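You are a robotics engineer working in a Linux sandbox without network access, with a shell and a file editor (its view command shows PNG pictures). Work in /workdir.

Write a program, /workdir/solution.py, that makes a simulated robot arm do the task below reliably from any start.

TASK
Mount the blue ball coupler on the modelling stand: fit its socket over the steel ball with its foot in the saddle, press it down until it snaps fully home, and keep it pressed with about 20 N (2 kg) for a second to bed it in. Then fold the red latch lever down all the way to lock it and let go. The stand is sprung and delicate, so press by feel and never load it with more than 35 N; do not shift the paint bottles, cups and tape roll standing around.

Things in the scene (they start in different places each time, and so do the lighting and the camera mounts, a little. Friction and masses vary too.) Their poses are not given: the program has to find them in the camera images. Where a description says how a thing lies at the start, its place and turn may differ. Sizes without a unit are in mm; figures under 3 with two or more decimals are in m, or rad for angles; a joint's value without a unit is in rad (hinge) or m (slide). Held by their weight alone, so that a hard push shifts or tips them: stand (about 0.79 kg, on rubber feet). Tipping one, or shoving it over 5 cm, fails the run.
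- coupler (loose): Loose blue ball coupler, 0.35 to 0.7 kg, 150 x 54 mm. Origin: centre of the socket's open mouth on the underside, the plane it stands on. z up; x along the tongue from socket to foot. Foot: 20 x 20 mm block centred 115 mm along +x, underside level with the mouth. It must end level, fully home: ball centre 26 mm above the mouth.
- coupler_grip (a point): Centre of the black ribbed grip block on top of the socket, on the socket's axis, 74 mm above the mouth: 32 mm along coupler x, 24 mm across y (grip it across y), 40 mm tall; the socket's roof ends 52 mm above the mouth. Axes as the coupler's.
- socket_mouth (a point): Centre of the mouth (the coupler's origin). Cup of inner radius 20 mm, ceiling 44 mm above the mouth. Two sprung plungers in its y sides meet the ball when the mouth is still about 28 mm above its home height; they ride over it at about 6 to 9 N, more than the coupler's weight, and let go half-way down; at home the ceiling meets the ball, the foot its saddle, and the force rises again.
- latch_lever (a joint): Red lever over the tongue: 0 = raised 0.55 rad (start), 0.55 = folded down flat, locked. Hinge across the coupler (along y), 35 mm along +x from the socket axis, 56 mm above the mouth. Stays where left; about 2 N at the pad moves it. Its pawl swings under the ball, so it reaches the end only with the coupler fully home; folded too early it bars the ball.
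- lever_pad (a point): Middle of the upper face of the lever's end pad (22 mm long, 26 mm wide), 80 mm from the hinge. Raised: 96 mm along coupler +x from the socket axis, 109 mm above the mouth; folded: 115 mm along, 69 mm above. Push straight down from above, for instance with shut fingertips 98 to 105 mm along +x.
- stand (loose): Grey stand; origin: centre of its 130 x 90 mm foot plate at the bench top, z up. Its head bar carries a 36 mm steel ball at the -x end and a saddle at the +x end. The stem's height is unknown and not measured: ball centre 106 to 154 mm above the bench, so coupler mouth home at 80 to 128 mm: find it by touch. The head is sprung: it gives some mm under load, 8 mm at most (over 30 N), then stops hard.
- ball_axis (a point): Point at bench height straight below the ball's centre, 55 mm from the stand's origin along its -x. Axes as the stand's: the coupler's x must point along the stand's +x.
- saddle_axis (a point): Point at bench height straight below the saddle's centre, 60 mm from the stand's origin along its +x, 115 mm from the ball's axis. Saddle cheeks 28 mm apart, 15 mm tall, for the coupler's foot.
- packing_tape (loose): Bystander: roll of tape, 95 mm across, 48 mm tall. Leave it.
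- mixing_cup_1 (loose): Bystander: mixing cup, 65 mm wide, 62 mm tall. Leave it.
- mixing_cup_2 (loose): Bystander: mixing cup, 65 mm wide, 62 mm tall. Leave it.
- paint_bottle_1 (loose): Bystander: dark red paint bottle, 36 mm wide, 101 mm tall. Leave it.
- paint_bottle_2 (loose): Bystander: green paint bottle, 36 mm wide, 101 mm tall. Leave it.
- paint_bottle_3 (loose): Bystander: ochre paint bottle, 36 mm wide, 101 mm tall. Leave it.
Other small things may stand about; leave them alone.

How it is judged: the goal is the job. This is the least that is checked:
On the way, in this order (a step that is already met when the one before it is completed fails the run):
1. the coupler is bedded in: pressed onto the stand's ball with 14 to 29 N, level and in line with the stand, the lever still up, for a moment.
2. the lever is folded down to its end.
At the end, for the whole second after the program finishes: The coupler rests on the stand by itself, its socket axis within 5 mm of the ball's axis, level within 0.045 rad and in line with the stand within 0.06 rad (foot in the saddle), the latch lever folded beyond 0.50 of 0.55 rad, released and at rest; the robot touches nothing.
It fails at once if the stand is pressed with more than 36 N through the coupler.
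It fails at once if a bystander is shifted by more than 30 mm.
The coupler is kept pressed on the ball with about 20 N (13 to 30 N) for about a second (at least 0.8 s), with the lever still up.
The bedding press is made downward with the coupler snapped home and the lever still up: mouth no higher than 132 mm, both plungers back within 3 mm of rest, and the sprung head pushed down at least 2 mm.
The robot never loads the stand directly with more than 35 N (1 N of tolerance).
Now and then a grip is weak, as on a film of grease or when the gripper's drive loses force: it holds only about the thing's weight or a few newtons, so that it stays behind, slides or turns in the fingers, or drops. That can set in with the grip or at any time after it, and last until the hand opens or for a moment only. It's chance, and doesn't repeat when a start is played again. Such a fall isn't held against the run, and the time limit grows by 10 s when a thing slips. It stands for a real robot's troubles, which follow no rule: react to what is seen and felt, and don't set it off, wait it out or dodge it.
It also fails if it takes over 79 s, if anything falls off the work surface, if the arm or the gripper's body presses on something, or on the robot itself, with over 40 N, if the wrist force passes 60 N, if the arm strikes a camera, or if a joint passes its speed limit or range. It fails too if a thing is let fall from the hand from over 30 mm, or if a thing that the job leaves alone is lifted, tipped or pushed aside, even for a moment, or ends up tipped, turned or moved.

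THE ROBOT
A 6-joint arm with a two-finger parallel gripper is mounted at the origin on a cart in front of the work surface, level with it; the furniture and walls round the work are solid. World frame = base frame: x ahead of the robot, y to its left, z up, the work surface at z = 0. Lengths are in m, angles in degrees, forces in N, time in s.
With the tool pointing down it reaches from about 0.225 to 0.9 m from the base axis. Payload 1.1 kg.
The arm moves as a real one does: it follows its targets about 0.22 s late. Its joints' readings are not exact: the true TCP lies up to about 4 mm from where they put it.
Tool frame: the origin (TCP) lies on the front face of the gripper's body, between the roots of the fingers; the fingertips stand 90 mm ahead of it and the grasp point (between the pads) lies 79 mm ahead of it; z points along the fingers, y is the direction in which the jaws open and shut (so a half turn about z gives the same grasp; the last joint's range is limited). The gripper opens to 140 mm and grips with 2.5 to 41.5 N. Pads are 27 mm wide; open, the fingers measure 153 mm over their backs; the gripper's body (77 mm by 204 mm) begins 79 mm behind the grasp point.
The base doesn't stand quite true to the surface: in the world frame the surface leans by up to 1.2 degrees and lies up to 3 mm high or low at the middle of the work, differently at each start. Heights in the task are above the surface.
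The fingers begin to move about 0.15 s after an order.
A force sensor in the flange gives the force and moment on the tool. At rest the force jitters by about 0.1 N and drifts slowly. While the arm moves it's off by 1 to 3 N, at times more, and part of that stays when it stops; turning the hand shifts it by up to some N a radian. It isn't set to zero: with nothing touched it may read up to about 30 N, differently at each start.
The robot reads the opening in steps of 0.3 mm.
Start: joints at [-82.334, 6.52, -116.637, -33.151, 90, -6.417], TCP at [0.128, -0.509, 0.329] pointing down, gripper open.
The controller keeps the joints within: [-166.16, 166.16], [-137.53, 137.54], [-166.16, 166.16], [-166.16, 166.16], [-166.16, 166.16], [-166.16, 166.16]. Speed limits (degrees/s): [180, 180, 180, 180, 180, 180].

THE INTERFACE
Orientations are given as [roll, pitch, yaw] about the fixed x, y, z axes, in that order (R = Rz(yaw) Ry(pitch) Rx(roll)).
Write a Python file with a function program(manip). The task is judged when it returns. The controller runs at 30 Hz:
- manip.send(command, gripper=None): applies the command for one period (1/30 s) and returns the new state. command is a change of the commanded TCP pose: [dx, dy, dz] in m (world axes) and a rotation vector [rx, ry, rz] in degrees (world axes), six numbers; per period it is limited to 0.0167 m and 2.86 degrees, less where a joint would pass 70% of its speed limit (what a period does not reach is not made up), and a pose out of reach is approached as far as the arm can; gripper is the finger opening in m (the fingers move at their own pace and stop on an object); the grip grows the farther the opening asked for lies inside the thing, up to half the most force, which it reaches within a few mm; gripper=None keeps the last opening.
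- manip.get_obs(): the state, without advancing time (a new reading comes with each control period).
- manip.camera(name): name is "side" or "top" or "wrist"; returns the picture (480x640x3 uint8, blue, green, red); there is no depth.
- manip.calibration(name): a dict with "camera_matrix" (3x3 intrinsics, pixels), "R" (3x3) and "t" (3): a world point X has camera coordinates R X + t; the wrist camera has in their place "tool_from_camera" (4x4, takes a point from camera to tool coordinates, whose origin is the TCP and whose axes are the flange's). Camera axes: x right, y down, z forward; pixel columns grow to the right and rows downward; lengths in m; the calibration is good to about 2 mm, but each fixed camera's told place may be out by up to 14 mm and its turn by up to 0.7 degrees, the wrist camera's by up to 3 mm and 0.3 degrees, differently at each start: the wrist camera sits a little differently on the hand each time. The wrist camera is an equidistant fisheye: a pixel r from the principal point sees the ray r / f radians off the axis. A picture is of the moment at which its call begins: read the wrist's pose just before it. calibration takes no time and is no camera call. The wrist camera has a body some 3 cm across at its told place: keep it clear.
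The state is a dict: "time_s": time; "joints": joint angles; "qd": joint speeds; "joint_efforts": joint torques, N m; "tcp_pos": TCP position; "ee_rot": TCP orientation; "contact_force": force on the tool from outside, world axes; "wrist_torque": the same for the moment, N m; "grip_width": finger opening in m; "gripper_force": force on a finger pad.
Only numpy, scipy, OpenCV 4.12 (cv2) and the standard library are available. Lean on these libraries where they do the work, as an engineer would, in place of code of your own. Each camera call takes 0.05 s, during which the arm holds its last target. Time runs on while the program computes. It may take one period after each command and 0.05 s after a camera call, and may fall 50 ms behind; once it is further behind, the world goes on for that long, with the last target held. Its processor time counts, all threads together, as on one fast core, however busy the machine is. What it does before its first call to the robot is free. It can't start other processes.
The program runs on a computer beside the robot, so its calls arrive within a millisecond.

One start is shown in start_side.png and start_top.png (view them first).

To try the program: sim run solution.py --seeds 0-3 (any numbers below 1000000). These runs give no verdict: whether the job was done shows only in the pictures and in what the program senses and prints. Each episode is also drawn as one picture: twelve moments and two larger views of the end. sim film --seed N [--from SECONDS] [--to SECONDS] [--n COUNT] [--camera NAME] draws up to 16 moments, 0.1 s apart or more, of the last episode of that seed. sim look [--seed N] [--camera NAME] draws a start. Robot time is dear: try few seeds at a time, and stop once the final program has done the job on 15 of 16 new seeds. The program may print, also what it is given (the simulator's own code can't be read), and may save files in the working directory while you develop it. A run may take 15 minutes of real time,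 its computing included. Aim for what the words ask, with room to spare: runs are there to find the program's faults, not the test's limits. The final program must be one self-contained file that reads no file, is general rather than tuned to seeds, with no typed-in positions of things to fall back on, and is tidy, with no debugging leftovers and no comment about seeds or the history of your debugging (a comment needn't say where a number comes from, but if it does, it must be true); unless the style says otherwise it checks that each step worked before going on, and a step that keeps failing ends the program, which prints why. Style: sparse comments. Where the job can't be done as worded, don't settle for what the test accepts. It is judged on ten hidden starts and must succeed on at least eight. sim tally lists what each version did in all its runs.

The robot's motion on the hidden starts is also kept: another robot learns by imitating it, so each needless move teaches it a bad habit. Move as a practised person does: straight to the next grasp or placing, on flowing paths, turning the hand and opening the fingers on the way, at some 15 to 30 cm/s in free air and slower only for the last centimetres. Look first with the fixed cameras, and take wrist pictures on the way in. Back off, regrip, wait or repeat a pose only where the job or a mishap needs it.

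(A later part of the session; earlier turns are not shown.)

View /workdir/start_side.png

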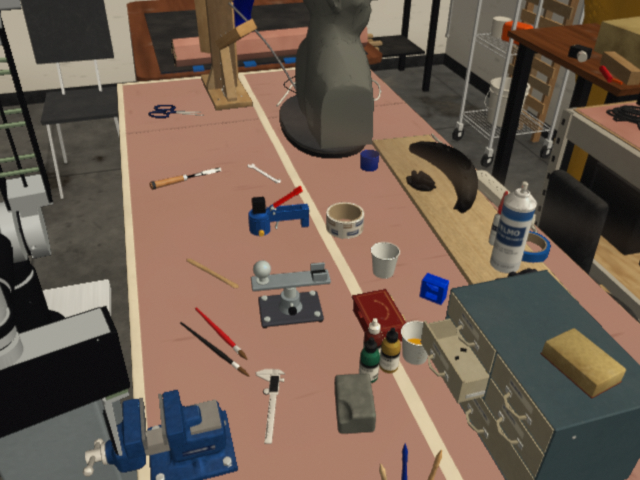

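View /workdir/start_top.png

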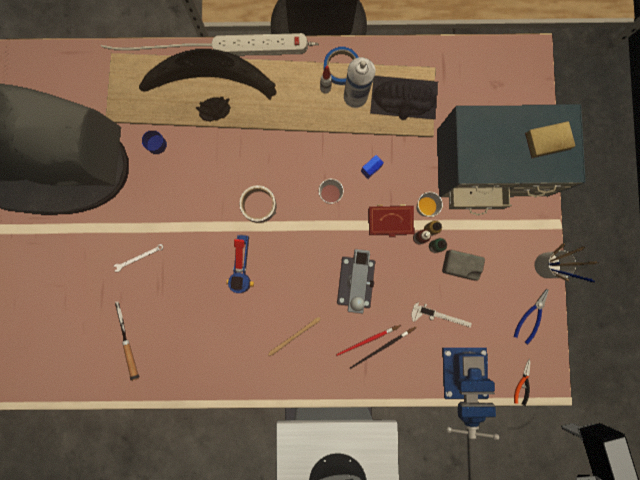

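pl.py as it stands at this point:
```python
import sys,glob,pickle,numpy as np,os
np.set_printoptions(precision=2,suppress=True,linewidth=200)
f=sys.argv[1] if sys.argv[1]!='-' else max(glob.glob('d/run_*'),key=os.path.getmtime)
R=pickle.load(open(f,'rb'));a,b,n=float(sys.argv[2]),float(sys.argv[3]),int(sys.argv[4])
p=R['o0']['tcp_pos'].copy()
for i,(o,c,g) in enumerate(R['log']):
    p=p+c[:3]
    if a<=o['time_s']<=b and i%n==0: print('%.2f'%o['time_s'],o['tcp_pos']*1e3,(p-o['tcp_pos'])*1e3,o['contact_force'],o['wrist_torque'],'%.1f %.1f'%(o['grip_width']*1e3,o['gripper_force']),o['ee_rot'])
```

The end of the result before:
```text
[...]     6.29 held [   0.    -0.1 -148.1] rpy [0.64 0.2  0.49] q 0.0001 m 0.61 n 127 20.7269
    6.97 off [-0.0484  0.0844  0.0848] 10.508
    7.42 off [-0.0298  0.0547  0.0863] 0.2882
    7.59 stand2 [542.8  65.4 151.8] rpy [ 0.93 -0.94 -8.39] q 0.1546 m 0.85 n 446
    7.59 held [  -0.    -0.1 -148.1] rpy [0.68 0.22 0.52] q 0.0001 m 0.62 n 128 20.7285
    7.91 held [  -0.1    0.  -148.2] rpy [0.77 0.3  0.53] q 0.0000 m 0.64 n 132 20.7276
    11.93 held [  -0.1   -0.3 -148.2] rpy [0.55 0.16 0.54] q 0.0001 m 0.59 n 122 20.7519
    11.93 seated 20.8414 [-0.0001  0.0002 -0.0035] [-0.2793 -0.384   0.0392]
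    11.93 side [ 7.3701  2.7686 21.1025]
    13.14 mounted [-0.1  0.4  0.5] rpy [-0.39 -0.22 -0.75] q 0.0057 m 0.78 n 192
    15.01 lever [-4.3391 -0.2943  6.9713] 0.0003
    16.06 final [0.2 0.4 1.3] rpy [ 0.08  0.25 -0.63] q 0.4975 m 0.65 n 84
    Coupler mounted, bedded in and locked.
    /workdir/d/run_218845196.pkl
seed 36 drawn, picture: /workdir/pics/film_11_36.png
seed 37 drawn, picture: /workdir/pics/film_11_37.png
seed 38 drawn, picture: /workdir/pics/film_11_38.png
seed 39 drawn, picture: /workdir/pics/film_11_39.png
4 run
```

```bash
cd /workdir; sim film --seed 39 --from 3.2 --to 16 --n 16 --camera side; python3 pl.py d/run_218845196.pkl 3.6 12 4 | cut -c1-110;  sim run dev.py --seeds 40-47 > o.txt; grep -v -E "held|off|coupler2|survey|drawn|peaks|printed" o.txt
```

```text
picture: /workdir/pics/part_0_39.png
3.69 [504.72 180.8  221.77] [ -3.19   6.52 -21.5 ] [-9.58  4.84 -2.52] [-0.04 -0.05  0.16] 70.1 0.0 [179.84  -
3.83 [503.05 184.48 209.63] [ -2.59   4.59 -27.91] [-9.98  5.36 -1.92] [-0.03 -0.04  0.16] 70.1 0.0 [179.4   -
4.01 [500.87 187.77 188.84] [ -0.49   1.37 -29.58] [-10.06   5.31  -1.95] [-0.04 -0.01  0.16] 70.1 0.0 [179.21
4.14 [500.8  188.45 171.64] [ -0.76   0.93 -19.67] [-10.31   6.07  -3.15] [-0.06 -0.04  0.17] 70.1 0.0 [179.09
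4.28 [500.02 188.57 158.55] [-0.08  0.88 -7.56] [-9.61  5.09 -2.89] [-0.05 -0.03  0.17] 70.1 0.0 [179.16  -0.7
4.41 [500.03 188.78 153.87] [-0.09  0.67 -2.89] [-9.66  5.54 -2.38] [-0.05 -0.03  0.16] 70.1 0.0 [179.06  -0.8
4.54 [500.23 188.91 152.98] [-0.29  0.54 -1.99] [-9.81  5.76 -2.29] [-0.04 -0.04  0.16] 65.4 0.0 [178.96  -0.8
4.67 [500.2  188.92 152.53] [-0.26  0.53 -1.54] [-9.58  5.49 -2.37] [-0.05 -0.03  0.16] 39.3 0.0 [178.96  -0.8
4.81 [499.97 189.02 152.18] [-0.03  0.43 -0.95] [-11.23   5.46   0.03] [-0.12  0.23  0.07] 23.8 20.7 [179.    
4.94 [499.97 189.02 152.18] [-0.03  0.43  4.89] [-11.47   4.97   0.1 ] [-0.14  0.24  0.08] 23.8 20.7 [179.    
5.08 [498.7  188.66 152.94] [ 1.24  0.79 22.52] [ -8.87   6.37 -10.03] [-0.13 -0.11  0.14] 23.8 20.7 [179.38  
5.26 [497.63 188.24 171.34] [ 2.31  1.21 39.78] [-9.9   5.92 -9.4 ] [-0.25  0.01  0.16] 23.8 20.7 [179.56  -0.
5.39 [497.77 188.27 193.08] [ 2.17  1.18 57.99] [-10.03   5.39 -11.9 ] [-0.27  0.03  0.16] 23.8 20.7 [179.67  
5.53 [498.73 188.52 228.9 ] [ 1.27  0.8  55.5 ] [-8.78  6.26 -9.47] [-0.23 -0.08  0.15] 23.8 20.7 [179.45  -0.
5.66 [499.16 188.63 263.99] [ 1.31 -0.37 50.1 ] [-10.42   6.11  -9.55] [-0.25 -0.04  0.17] 23.8 20.7 [179.32  
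5.84 [499.37 188.63 303.65] [ 2.59 -3.74 31.15] [-9.9   6.82 -8.97] [-0.17 -0.06  0.18] 23.8 20.7 [179.19  -0.
5.97 [499.46 186.72 322.1 ] [ 4.14 -5.52 16.17] [-10.29   4.86  -8.36] [-0.21  0.05  0.21] 23.8 20.7 [179.5   
6.11 [501.1  183.49 333.32] [ 4.04 -5.77  4.96] [-10.26   6.61  -9.42] [-0.21  0.02  0.22] 23.8 20.7 [179.56  
6.29 [502.66 178.61 335.6 ] [ 4.06 -4.45  2.67] [-10.71   6.68  -9.71] [-0.24  0.05  0.26] 23.8 20.7 [179.89  
6.42 [503.73 175.9  335.92] [ 4.69 -5.59  2.35] [-10.52   7.18  -9.39] [-0.16  0.11  0.28] 23.8 20.7 [180.    
6.56 [505.14 172.55 336.41] [ 4.99 -6.08  1.86] [-10.03   7.54  -9.19] [-0.14  0.13  0.29] 23.8 20.7 [-179.96 
6.69 [506.75 168.83 336.87] [ 5.09 -6.22  1.4 ] [-11.41   7.73  -9.53] [-0.1   0.15  0.3 ] 23.8 20.7 [-179.94 
6.83 [508.43 165.03 336.88] [ 4.96 -5.92  1.4 ] [-10.86   8.92  -9.31] [-0.07  0.17  0.28] 23.8 20.7 [-179.96 
7.01 [510.64 160.07 336.86] [ 5.78 -8.44  1.41] [-10.24   7.84  -8.59] [-0.05  0.15  0.25] 23.8 20.7 [179.96  
7.14 [512.4  155.86 336.85] [  8.53 -16.09   1.42] [-9.95  8.67 -9.35] [0.07 0.21 0.26] 23.8 20.7 [179.94   0.
7.28 [516.61 146.19 337.25] [ 10.69 -23.4    1.03] [-10.03   8.97  -9.96] [0.09 0.22 0.26] 23.8 20.7 [179.93  
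7.46 [525.89 125.06 338.48] [ 10.84 -27.4   -0.21] [-9.77  7.39 -8.88] [-0.11  0.14  0.23] 23.8 20.7 [179.92  
7.59 [532.11 109.13 338.67] [ 10.31 -26.62  -0.4 ] [-10.06   8.    -9.13] [0.05 0.21 0.25] 23.8 20.7 [179.94  
7.72 [539.21  90.86 338.85] [  5.83 -17.08  -0.87] [-10.04   8.33  -8.52] [-0.06  0.15  0.24] 23.8 20.7 [179.9
7.91 [543.84  75.49 338.24] [-1.55 -7.32 -2.43] [ -9.93   8.31 -10.54] [-0.06  0.26  0.24] 23.8 20.7 [179.93  
8.04 [544.45  70.64 337.97] [-4.66 -5.07 -5.3 ] [-8.87  8.51 -8.53] [0.01 0.11 0.25] 23.8 20.7 [-179.95   -0.6
8.18 [541.36  67.   334.55] [ -2.11  -1.94 -10.02] [-9.57  8.19 -8.94] [0.   0.24 0.25] 23.8 20.7 [-179.87   -
8.31 [539.84  65.31 329.95] [ -0.46  -0.04 -15.29] [-9.68  8.76 -9.03] [0.01 0.22 0.24] 23.8 20.7 [-179.79   -
8.44 [539.48  65.01 320.93] [ -0.07   0.35 -11.22] [-9.63  8.02 -9.28] [0.02 0.21 0.24] 23.8 20.7 [-179.78   -
8.57 [539.28  64.94 313.04] [ 0.38  0.52 -7.32] [-9.3   8.44 -9.56] [0.02 0.24 0.25] 23.8 20.7 [-179.83   -1.2
8.71 [539.71  64.9  308.85] [-0.22  0.65 -7.11] [-9.79  8.1  -8.67] [0.03 0.22 0.24] 23.8 20.7 [-179.83   -1.3
8.84 [539.77  64.91 304.92] [-0.21  0.78 -7.14] [-10.16   8.75  -7.8 ] [0.25 0.22 0.24] 23.8 20.7 [-179.82   -
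8.97 [540.51  65.04 302.48] [-2.91  0.6  -8.18] [-10.76  10.03  -2.14] [0.41 0.46 0.25] 23.8 20.7 [-179.75   -
9.11 [540.62  64.75 300.5 ] [-5.06  0.88 -8.69] [-7.51  8.19  0.01] [ 0.09 -0.41  0.24] 23.8 20.7 [-179.84   -
9.24 [538.17  64.77 296.37] [-1.14  1.21 -6.89] [-6.49  9.72 -3.06] [ 0.55 -0.78  0.2 ] 23.8 20.8 [-179.91   -
9.38 [538.14  65.31 293.74] [-0.41  1.   -6.76] [-6.37 10.41  1.  ] [ 0.72 -0.57  0.24] 23.8 20.8 [-179.84   -
9.51 [538.08  65.59 289.67] [ 0.79  1.07 -5.06] [-5.41 10.73 -1.54] [ 0.75 -0.96  0.25] 23.8 20.8 [-179.9    -
9.64 [537.99  65.86 286.12] [ 2.53  1.2  -4.23] [-6.22 10.76 -3.6 ] [ 0.62 -0.83  0.25] 23.8 20.8 [-179.98   -
9.78 [538.97  66.   282.6 ] [ 2.87  1.41 -3.79] [-7.1   9.9  -6.41] [ 0.38 -0.53  0.26] 23.8 20.7 [179.98  -0.
9.91 [539.41  66.21 278.28] [ 4.49  1.56 -3.15] [-11.6    9.39  -7.31] [0.11 0.09 0.24] 23.8 20.7 [179.96  -0.
10.04 [541.59  66.36 276.37] [-0.47  1.13 -4.6 ] [-13.91   7.85  -3.03] [-0.18  0.6   0.19] 23.8 20.7 [-180.  
10.18 [542.06  66.51 274.6 ] [-2.98  0.76 -5.4 ] [-16.46   7.52   1.95] [-0.18  1.03  0.18] 23.8 20.7 [-179.96
10.31 [540.69  66.63 273.  ] [-3.3   0.45 -5.63] [-14.15   8.1    3.06] [-0.08  0.72  0.23] 23.8 20.8 [-179.95
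10.44 [540.29  66.63 272.61] [-3.29  0.4  -6.79] [-12.3    7.98   4.62] [-0.06  0.43  0.23] 23.8 20.7 [-179.93
10.57 [539.99  66.63 272.02] [-3.7   0.27 -7.46] [-12.31   8.33   7.14] [-0.03  0.46  0.22] 23.8 20.8 [-179.91
10.71 [539.81  66.63 271.48] [-4.58  0.15 -7.71] [-11.26   8.37   9.03] [-0.03  0.4   0.21] 23.8 20.7 [-179.9 
10.84 [539.63  66.62 271.29] [-4.38  0.12 -8.1 ] [-10.08   8.69   9.32] [-0.02  0.05  0.21] 23.8 20.8 [-179.89
10.97 [539.56  66.62 271.18] [-4.21  0.07 -8.48] [-10.08   8.37  10.07] [-0.04  0.03  0.19] 23.8 20.8 [-179.89
11.11 [539.59  66.62 270.87] [-4.58 -0.03 -8.53] [-11.1    8.57  11.02] [-0.03  0.18  0.19] 23.8 20.8 [-179.89
11.24 [539.58  66.62 270.72] [-4.98 -0.1  -8.55] [-10.71   8.57  11.21] [-0.04  0.12  0.18] 23.8 20.8 [-179.89
11.38 [539.55  66.62 270.7 ] [-4.71 -0.13 -8.67] [-10.27   8.51  11.39] [-0.06  0.04  0.17] 23.8 20.8 [-179.89
11.51 [539.55  66.62 270.69] [-4.81 -0.2  -8.78] [-10.54   8.33  11.55] [-0.08  0.04  0.16] 23.8 20.8 [-179.89
11.64 [539.55  66.63 270.69] [-4.76 -0.27 -8.88] [-10.42   8.21  11.56] [-0.11  0.04  0.14] 23.8 20.8 [-179.89
11.78 [539.57  66.63 270.58] [-4.95 -0.36 -8.84] [-10.51   7.82  11.77] [-0.14  0.03  0.12] 23.8 20.8 [-179.89
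11.96 [539.57  66.63 270.56] [-4.95 -0.4  -8.76] [-10.52   7.91  12.36] [-0.16  0.01  0.11] 23.8 20.8 [-179.88
seed 40: ran (23.91 s, 0.11 s of it while the program computed)
    4.26 coupler [539.7 270.1   1. ] rpy [ -0.08   0.35 -36.01] q 0.0001 m 0.75 n 193
    5.61 gripped 0.0249 7.8069 0.0227
    7.84 stand2 [455.2 -23.  137.6] rpy [ -0.91   0.29 -19.65] q 0.1365 m 0.79 n 432
    12.18 seated 21.3261 [ 0.0016  0.001  -0.0037] [ 0.016  -0.4539  0.0236]
    12.18 side [ 9.2722  3.438  21.4222]
    13.43 mounted [2.  1.1 2.2] rpy [-0.8   0.14 -0.76] q 0.0113 m 0.82 n 200
    15.12 lever [-3.46    0.8966  7.914 ] 0.0024
    16.14 final [10.   0.7 -0.6] rpy [-0.32  0.4  -0.41] q 0.2144 m 0.71 n 96
    18.07 lever [-5.4718  0.8147 10.3884] 0.0016
    19.12 final [10.1  1.1 -0.1] rpy [-0.26  0.29 -1.25] q 0.2195 m 0.70 n 96
    21.12 lever [-4.5402  0.8942 12.3711] 0.001
    22.14 final [10.1  0.9 -0.5] rpy [-0.17  0.32 -1.13] q 0.2187 m 0.72 n 96
    Stopped: the lever does not fold to its end
    /workdir/d/run_218943377.pkl
seed 41: ran (18.6 s, 0.12 s of it while the program computed)
    4.02 coupler [618.6 333.7   1.6] rpy [   0.54   -0.09 -106.72] q 0.0001 m 0.82 n 226
    5.40 gripped 0.0241 20.6202 0.0374
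    8.53 stand2 [454.7 -35.7 130.2] rpy [-1.54 -0.21 15.59] q 0.1260 m 0.88 n 424
    13.00 seated 20.5232 [ 0.0008  0.0003 -0.0053] [ 0.486  -0.2958  0.0173]
    13.00 side [ 6.6822  2.1674 20.7987]
    14.22 mounted [ 0.8  0.1 -0.5] rpy [ 0.41 -0.07 -0.06] q 0.0043 m 0.81 n 199
    16.28 lever [-3.3461  0.7653  7.2795] -0.003
    17.30 final [ 0.9 -0.8  0.8] rpy [ 0.07 -0.06  0.09] q 0.5683 m 0.58 n 77
    Coupler mounted, bedded in and locked.
    /workdir/d/run_218919497.pkl
seed 42: ran (19.02 s, 0.16 s of it while the program computed)
    4.09 coupler [534.1 384.2   8.9] rpy [ -0.9    0.21 168.8 ] q 0.0001 m 0.81 n 234
    5.47 gripped 0.0238 20.6555 -0.044
    9.09 stand2 [544.5  88.8 115.9] rpy [ 0.28 -0.78  9.67] q 0.1155 m 0.86 n 472
    13.56 seated 20.606 [ 0.0007  0.0006 -0.0037] [ 0.7784 -0.4177  0.3551]
    13.56 side [ 6.7739  1.6935 20.8144]
    14.81 mounted [0.7 0.1 1.1] rpy [ 0.15  0.11 -0.11] q 0.0024 m 0.77 n 188
    16.68 lever [-4.9813 -0.6643  7.2925] -0.0003
    17.73 final [ 1.2 -0.6  0.8] rpy [0.03 0.2  0.05] q 0.5225 m 0.57 n 78
    Coupler mounted, bedded in and locked.
    /workdir/d/run_218924205.pkl
seed 43: ran (18.97 s, 0.11 s of it while the program computed)
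    4.01 coupler [626.7 315.7   1.5] rpy [ -0.03   0.95 174.25] q 0.0003 m 0.75 n 213
    5.36 gripped 0.0249 2.0713 -0.0088
    8.94 stand2 [ 482.6 -117.2  129.9] rpy [-0.61 -0.83 15.87] q 0.1265 m 0.70 n 336
    13.44 seated 20.6941 [ 0.0013  0.0008 -0.0028] [-0.3745 -0.408  -0.4048]
    13.44 side [ 8.4685  4.3255 21.0567]
    14.69 mounted [1.6 1.3 2.3] rpy [ 0.52 -0.05 -0.6 ] q 0.0120 m 0.81 n 199
    16.62 lever [-3.1483  0.0081  7.2222] -0.0007
    17.68 final [1.3 0.7 1.3] rpy [-0.07 -0.06 -0.37] q 0.5311 m 0.53 n 69
    Coupler mounted, bedded in and locked.
    /workdir/d/run_218931479.pkl
seed 44: ran (17.22 s, 0.1 s of it while the program computed)
    3.50 coupler [570.8 169.3  -2.8] rpy [-0.13 -0.   -3.3 ] q 0.0001 m 0.62 n 175
    4.85 gripped 0.0249 2.1555 0.0167
    7.15 stand2 [ 438.2 -103.1  141.3] rpy [-1.53 -0.45 22.1 ] q 0.1410 m 0.66 n 283
    11.62 seated 21.1042 [ 0.0014  0.0009 -0.0042] [ 0.005  -0.4798  0.0662]
    11.62 side [10.097   4.3596 21.1973]
    12.87 mounted [1.3 1.4 1.6] rpy [ 0.6   0.23 -0.92] q 0.0039 m 0.79 n 193
    14.87 lever [-3.1731  0.6017  6.9807] -0.002
    15.92 final [1.  0.2 0. ] rpy [-0.01  0.   -0.58] q 0.5177 m 0.59 n 77
    Coupler mounted, bedded in and locked.
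    /workdir/d/run_218970333.pkl
seed 45: ran (17.82 s, 0.08 s of it while the program computed)
    3.62 coupler [402.7 326.6   3.8] rpy [  0.47   0.33 -13.29] q 0.0001 m 0.73 n 199
    5.03 gripped 0.0238 20.7341 -0.0029
    7.88 stand2 [ 443.8 -104.   129.3] rpy [-0.42 -0.07 14.77] q 0.1290 m 0.86 n 466
    12.32 seated 20.7671 [ 0.0019 -0.0002 -0.0049] [ 0.0517 -0.5444  0.26  ]
    12.32 side [ 8.1288  3.2277 21.2436]
    13.53 mounted [ 1.6  0.1 -0.6] rpy [ 0.45 -0.09 -0.45] q 0.0027 m 0.79 n 193
    15.47 lever [-1.9874  0.2383  7.2175] 0.0001
    16.52 final [ 1.7 -0.6  0.6] rpy [ 0.02 -0.22 -0.37] q 0.5807 m 0.59 n 79
    Coupler mounted, bedded in and locked.
    /workdir/d/run_218970279.pkl
seed 46: ran (18.02 s, 0.07 s of it while the program computed)
    3.54 coupler [686.7 124.1   1.4] rpy [   0.74   -0.31 -110.72] q 0.0000 m 0.85 n 218
    4.92 gripped 0.0241 20.5658 -0.0125
    8.09 stand2 [ 486.2 -143.3  134.6] rpy [-1.02 -0.74  6.25] q 0.1357 m 0.83 n 409
    12.46 seated 20.7212 [ 0.0011  0.0001 -0.0051] [-0.0223 -0.2568  0.0655]
    12.46 side [ 9.4797  3.1747 21.4565]
    13.68 mounted [ 1.8  0.2 -0. ] rpy [-0.05 -0.06 -0.62] q 0.0031 m 0.80 n 195
    15.68 lever [-4.0409  0.9573  7.1924] -0.0015
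    16.73 final [ 1.6 -0.2  0.8] rpy [-0.02  0.04 -0.57] q 0.5678 m 0.56 n 76
    Coupler mounted, bedded in and locked.
    /workdir/d/run_218980310.pkl
seed 47: ran (19.42 s, 0.08 s of it while the program computed)
    3.72 coupler [500.5 282.6  -3.1] rpy [  -0.23    0.46 -113.57] q 0.0001 m 0.74 n 193
    5.10 gripped 0.0249 2.521 -0.0059
    9.42 stand2 [548.9 143.8 129.3] rpy [ -0.72   0.24 -17.64] q 0.1313 m 0.82 n 208
    14.05 seated 20.4852 [-0.0002  0.0006 -0.0053] [ 0.1149 -0.8487 -0.1038]
    14.05 side [ 8.6173  3.5463 20.6699]
    15.27 mounted [0.1 0.3 0.3] rpy [-0.61 -0.65 -0.59] q 0.0170 m 0.79 n 195
    17.07 lever [-4.1879 -0.1905  7.2691] 0.0012
    18.12 final [-1.1  0.1  0.6] rpy [-0.16  0.05 -0.73] q 0.5129 m 0.56 n 74
    Coupler mounted, bedded in and locked.
    /workdir/d/run_219001053.pkl
8 run
```

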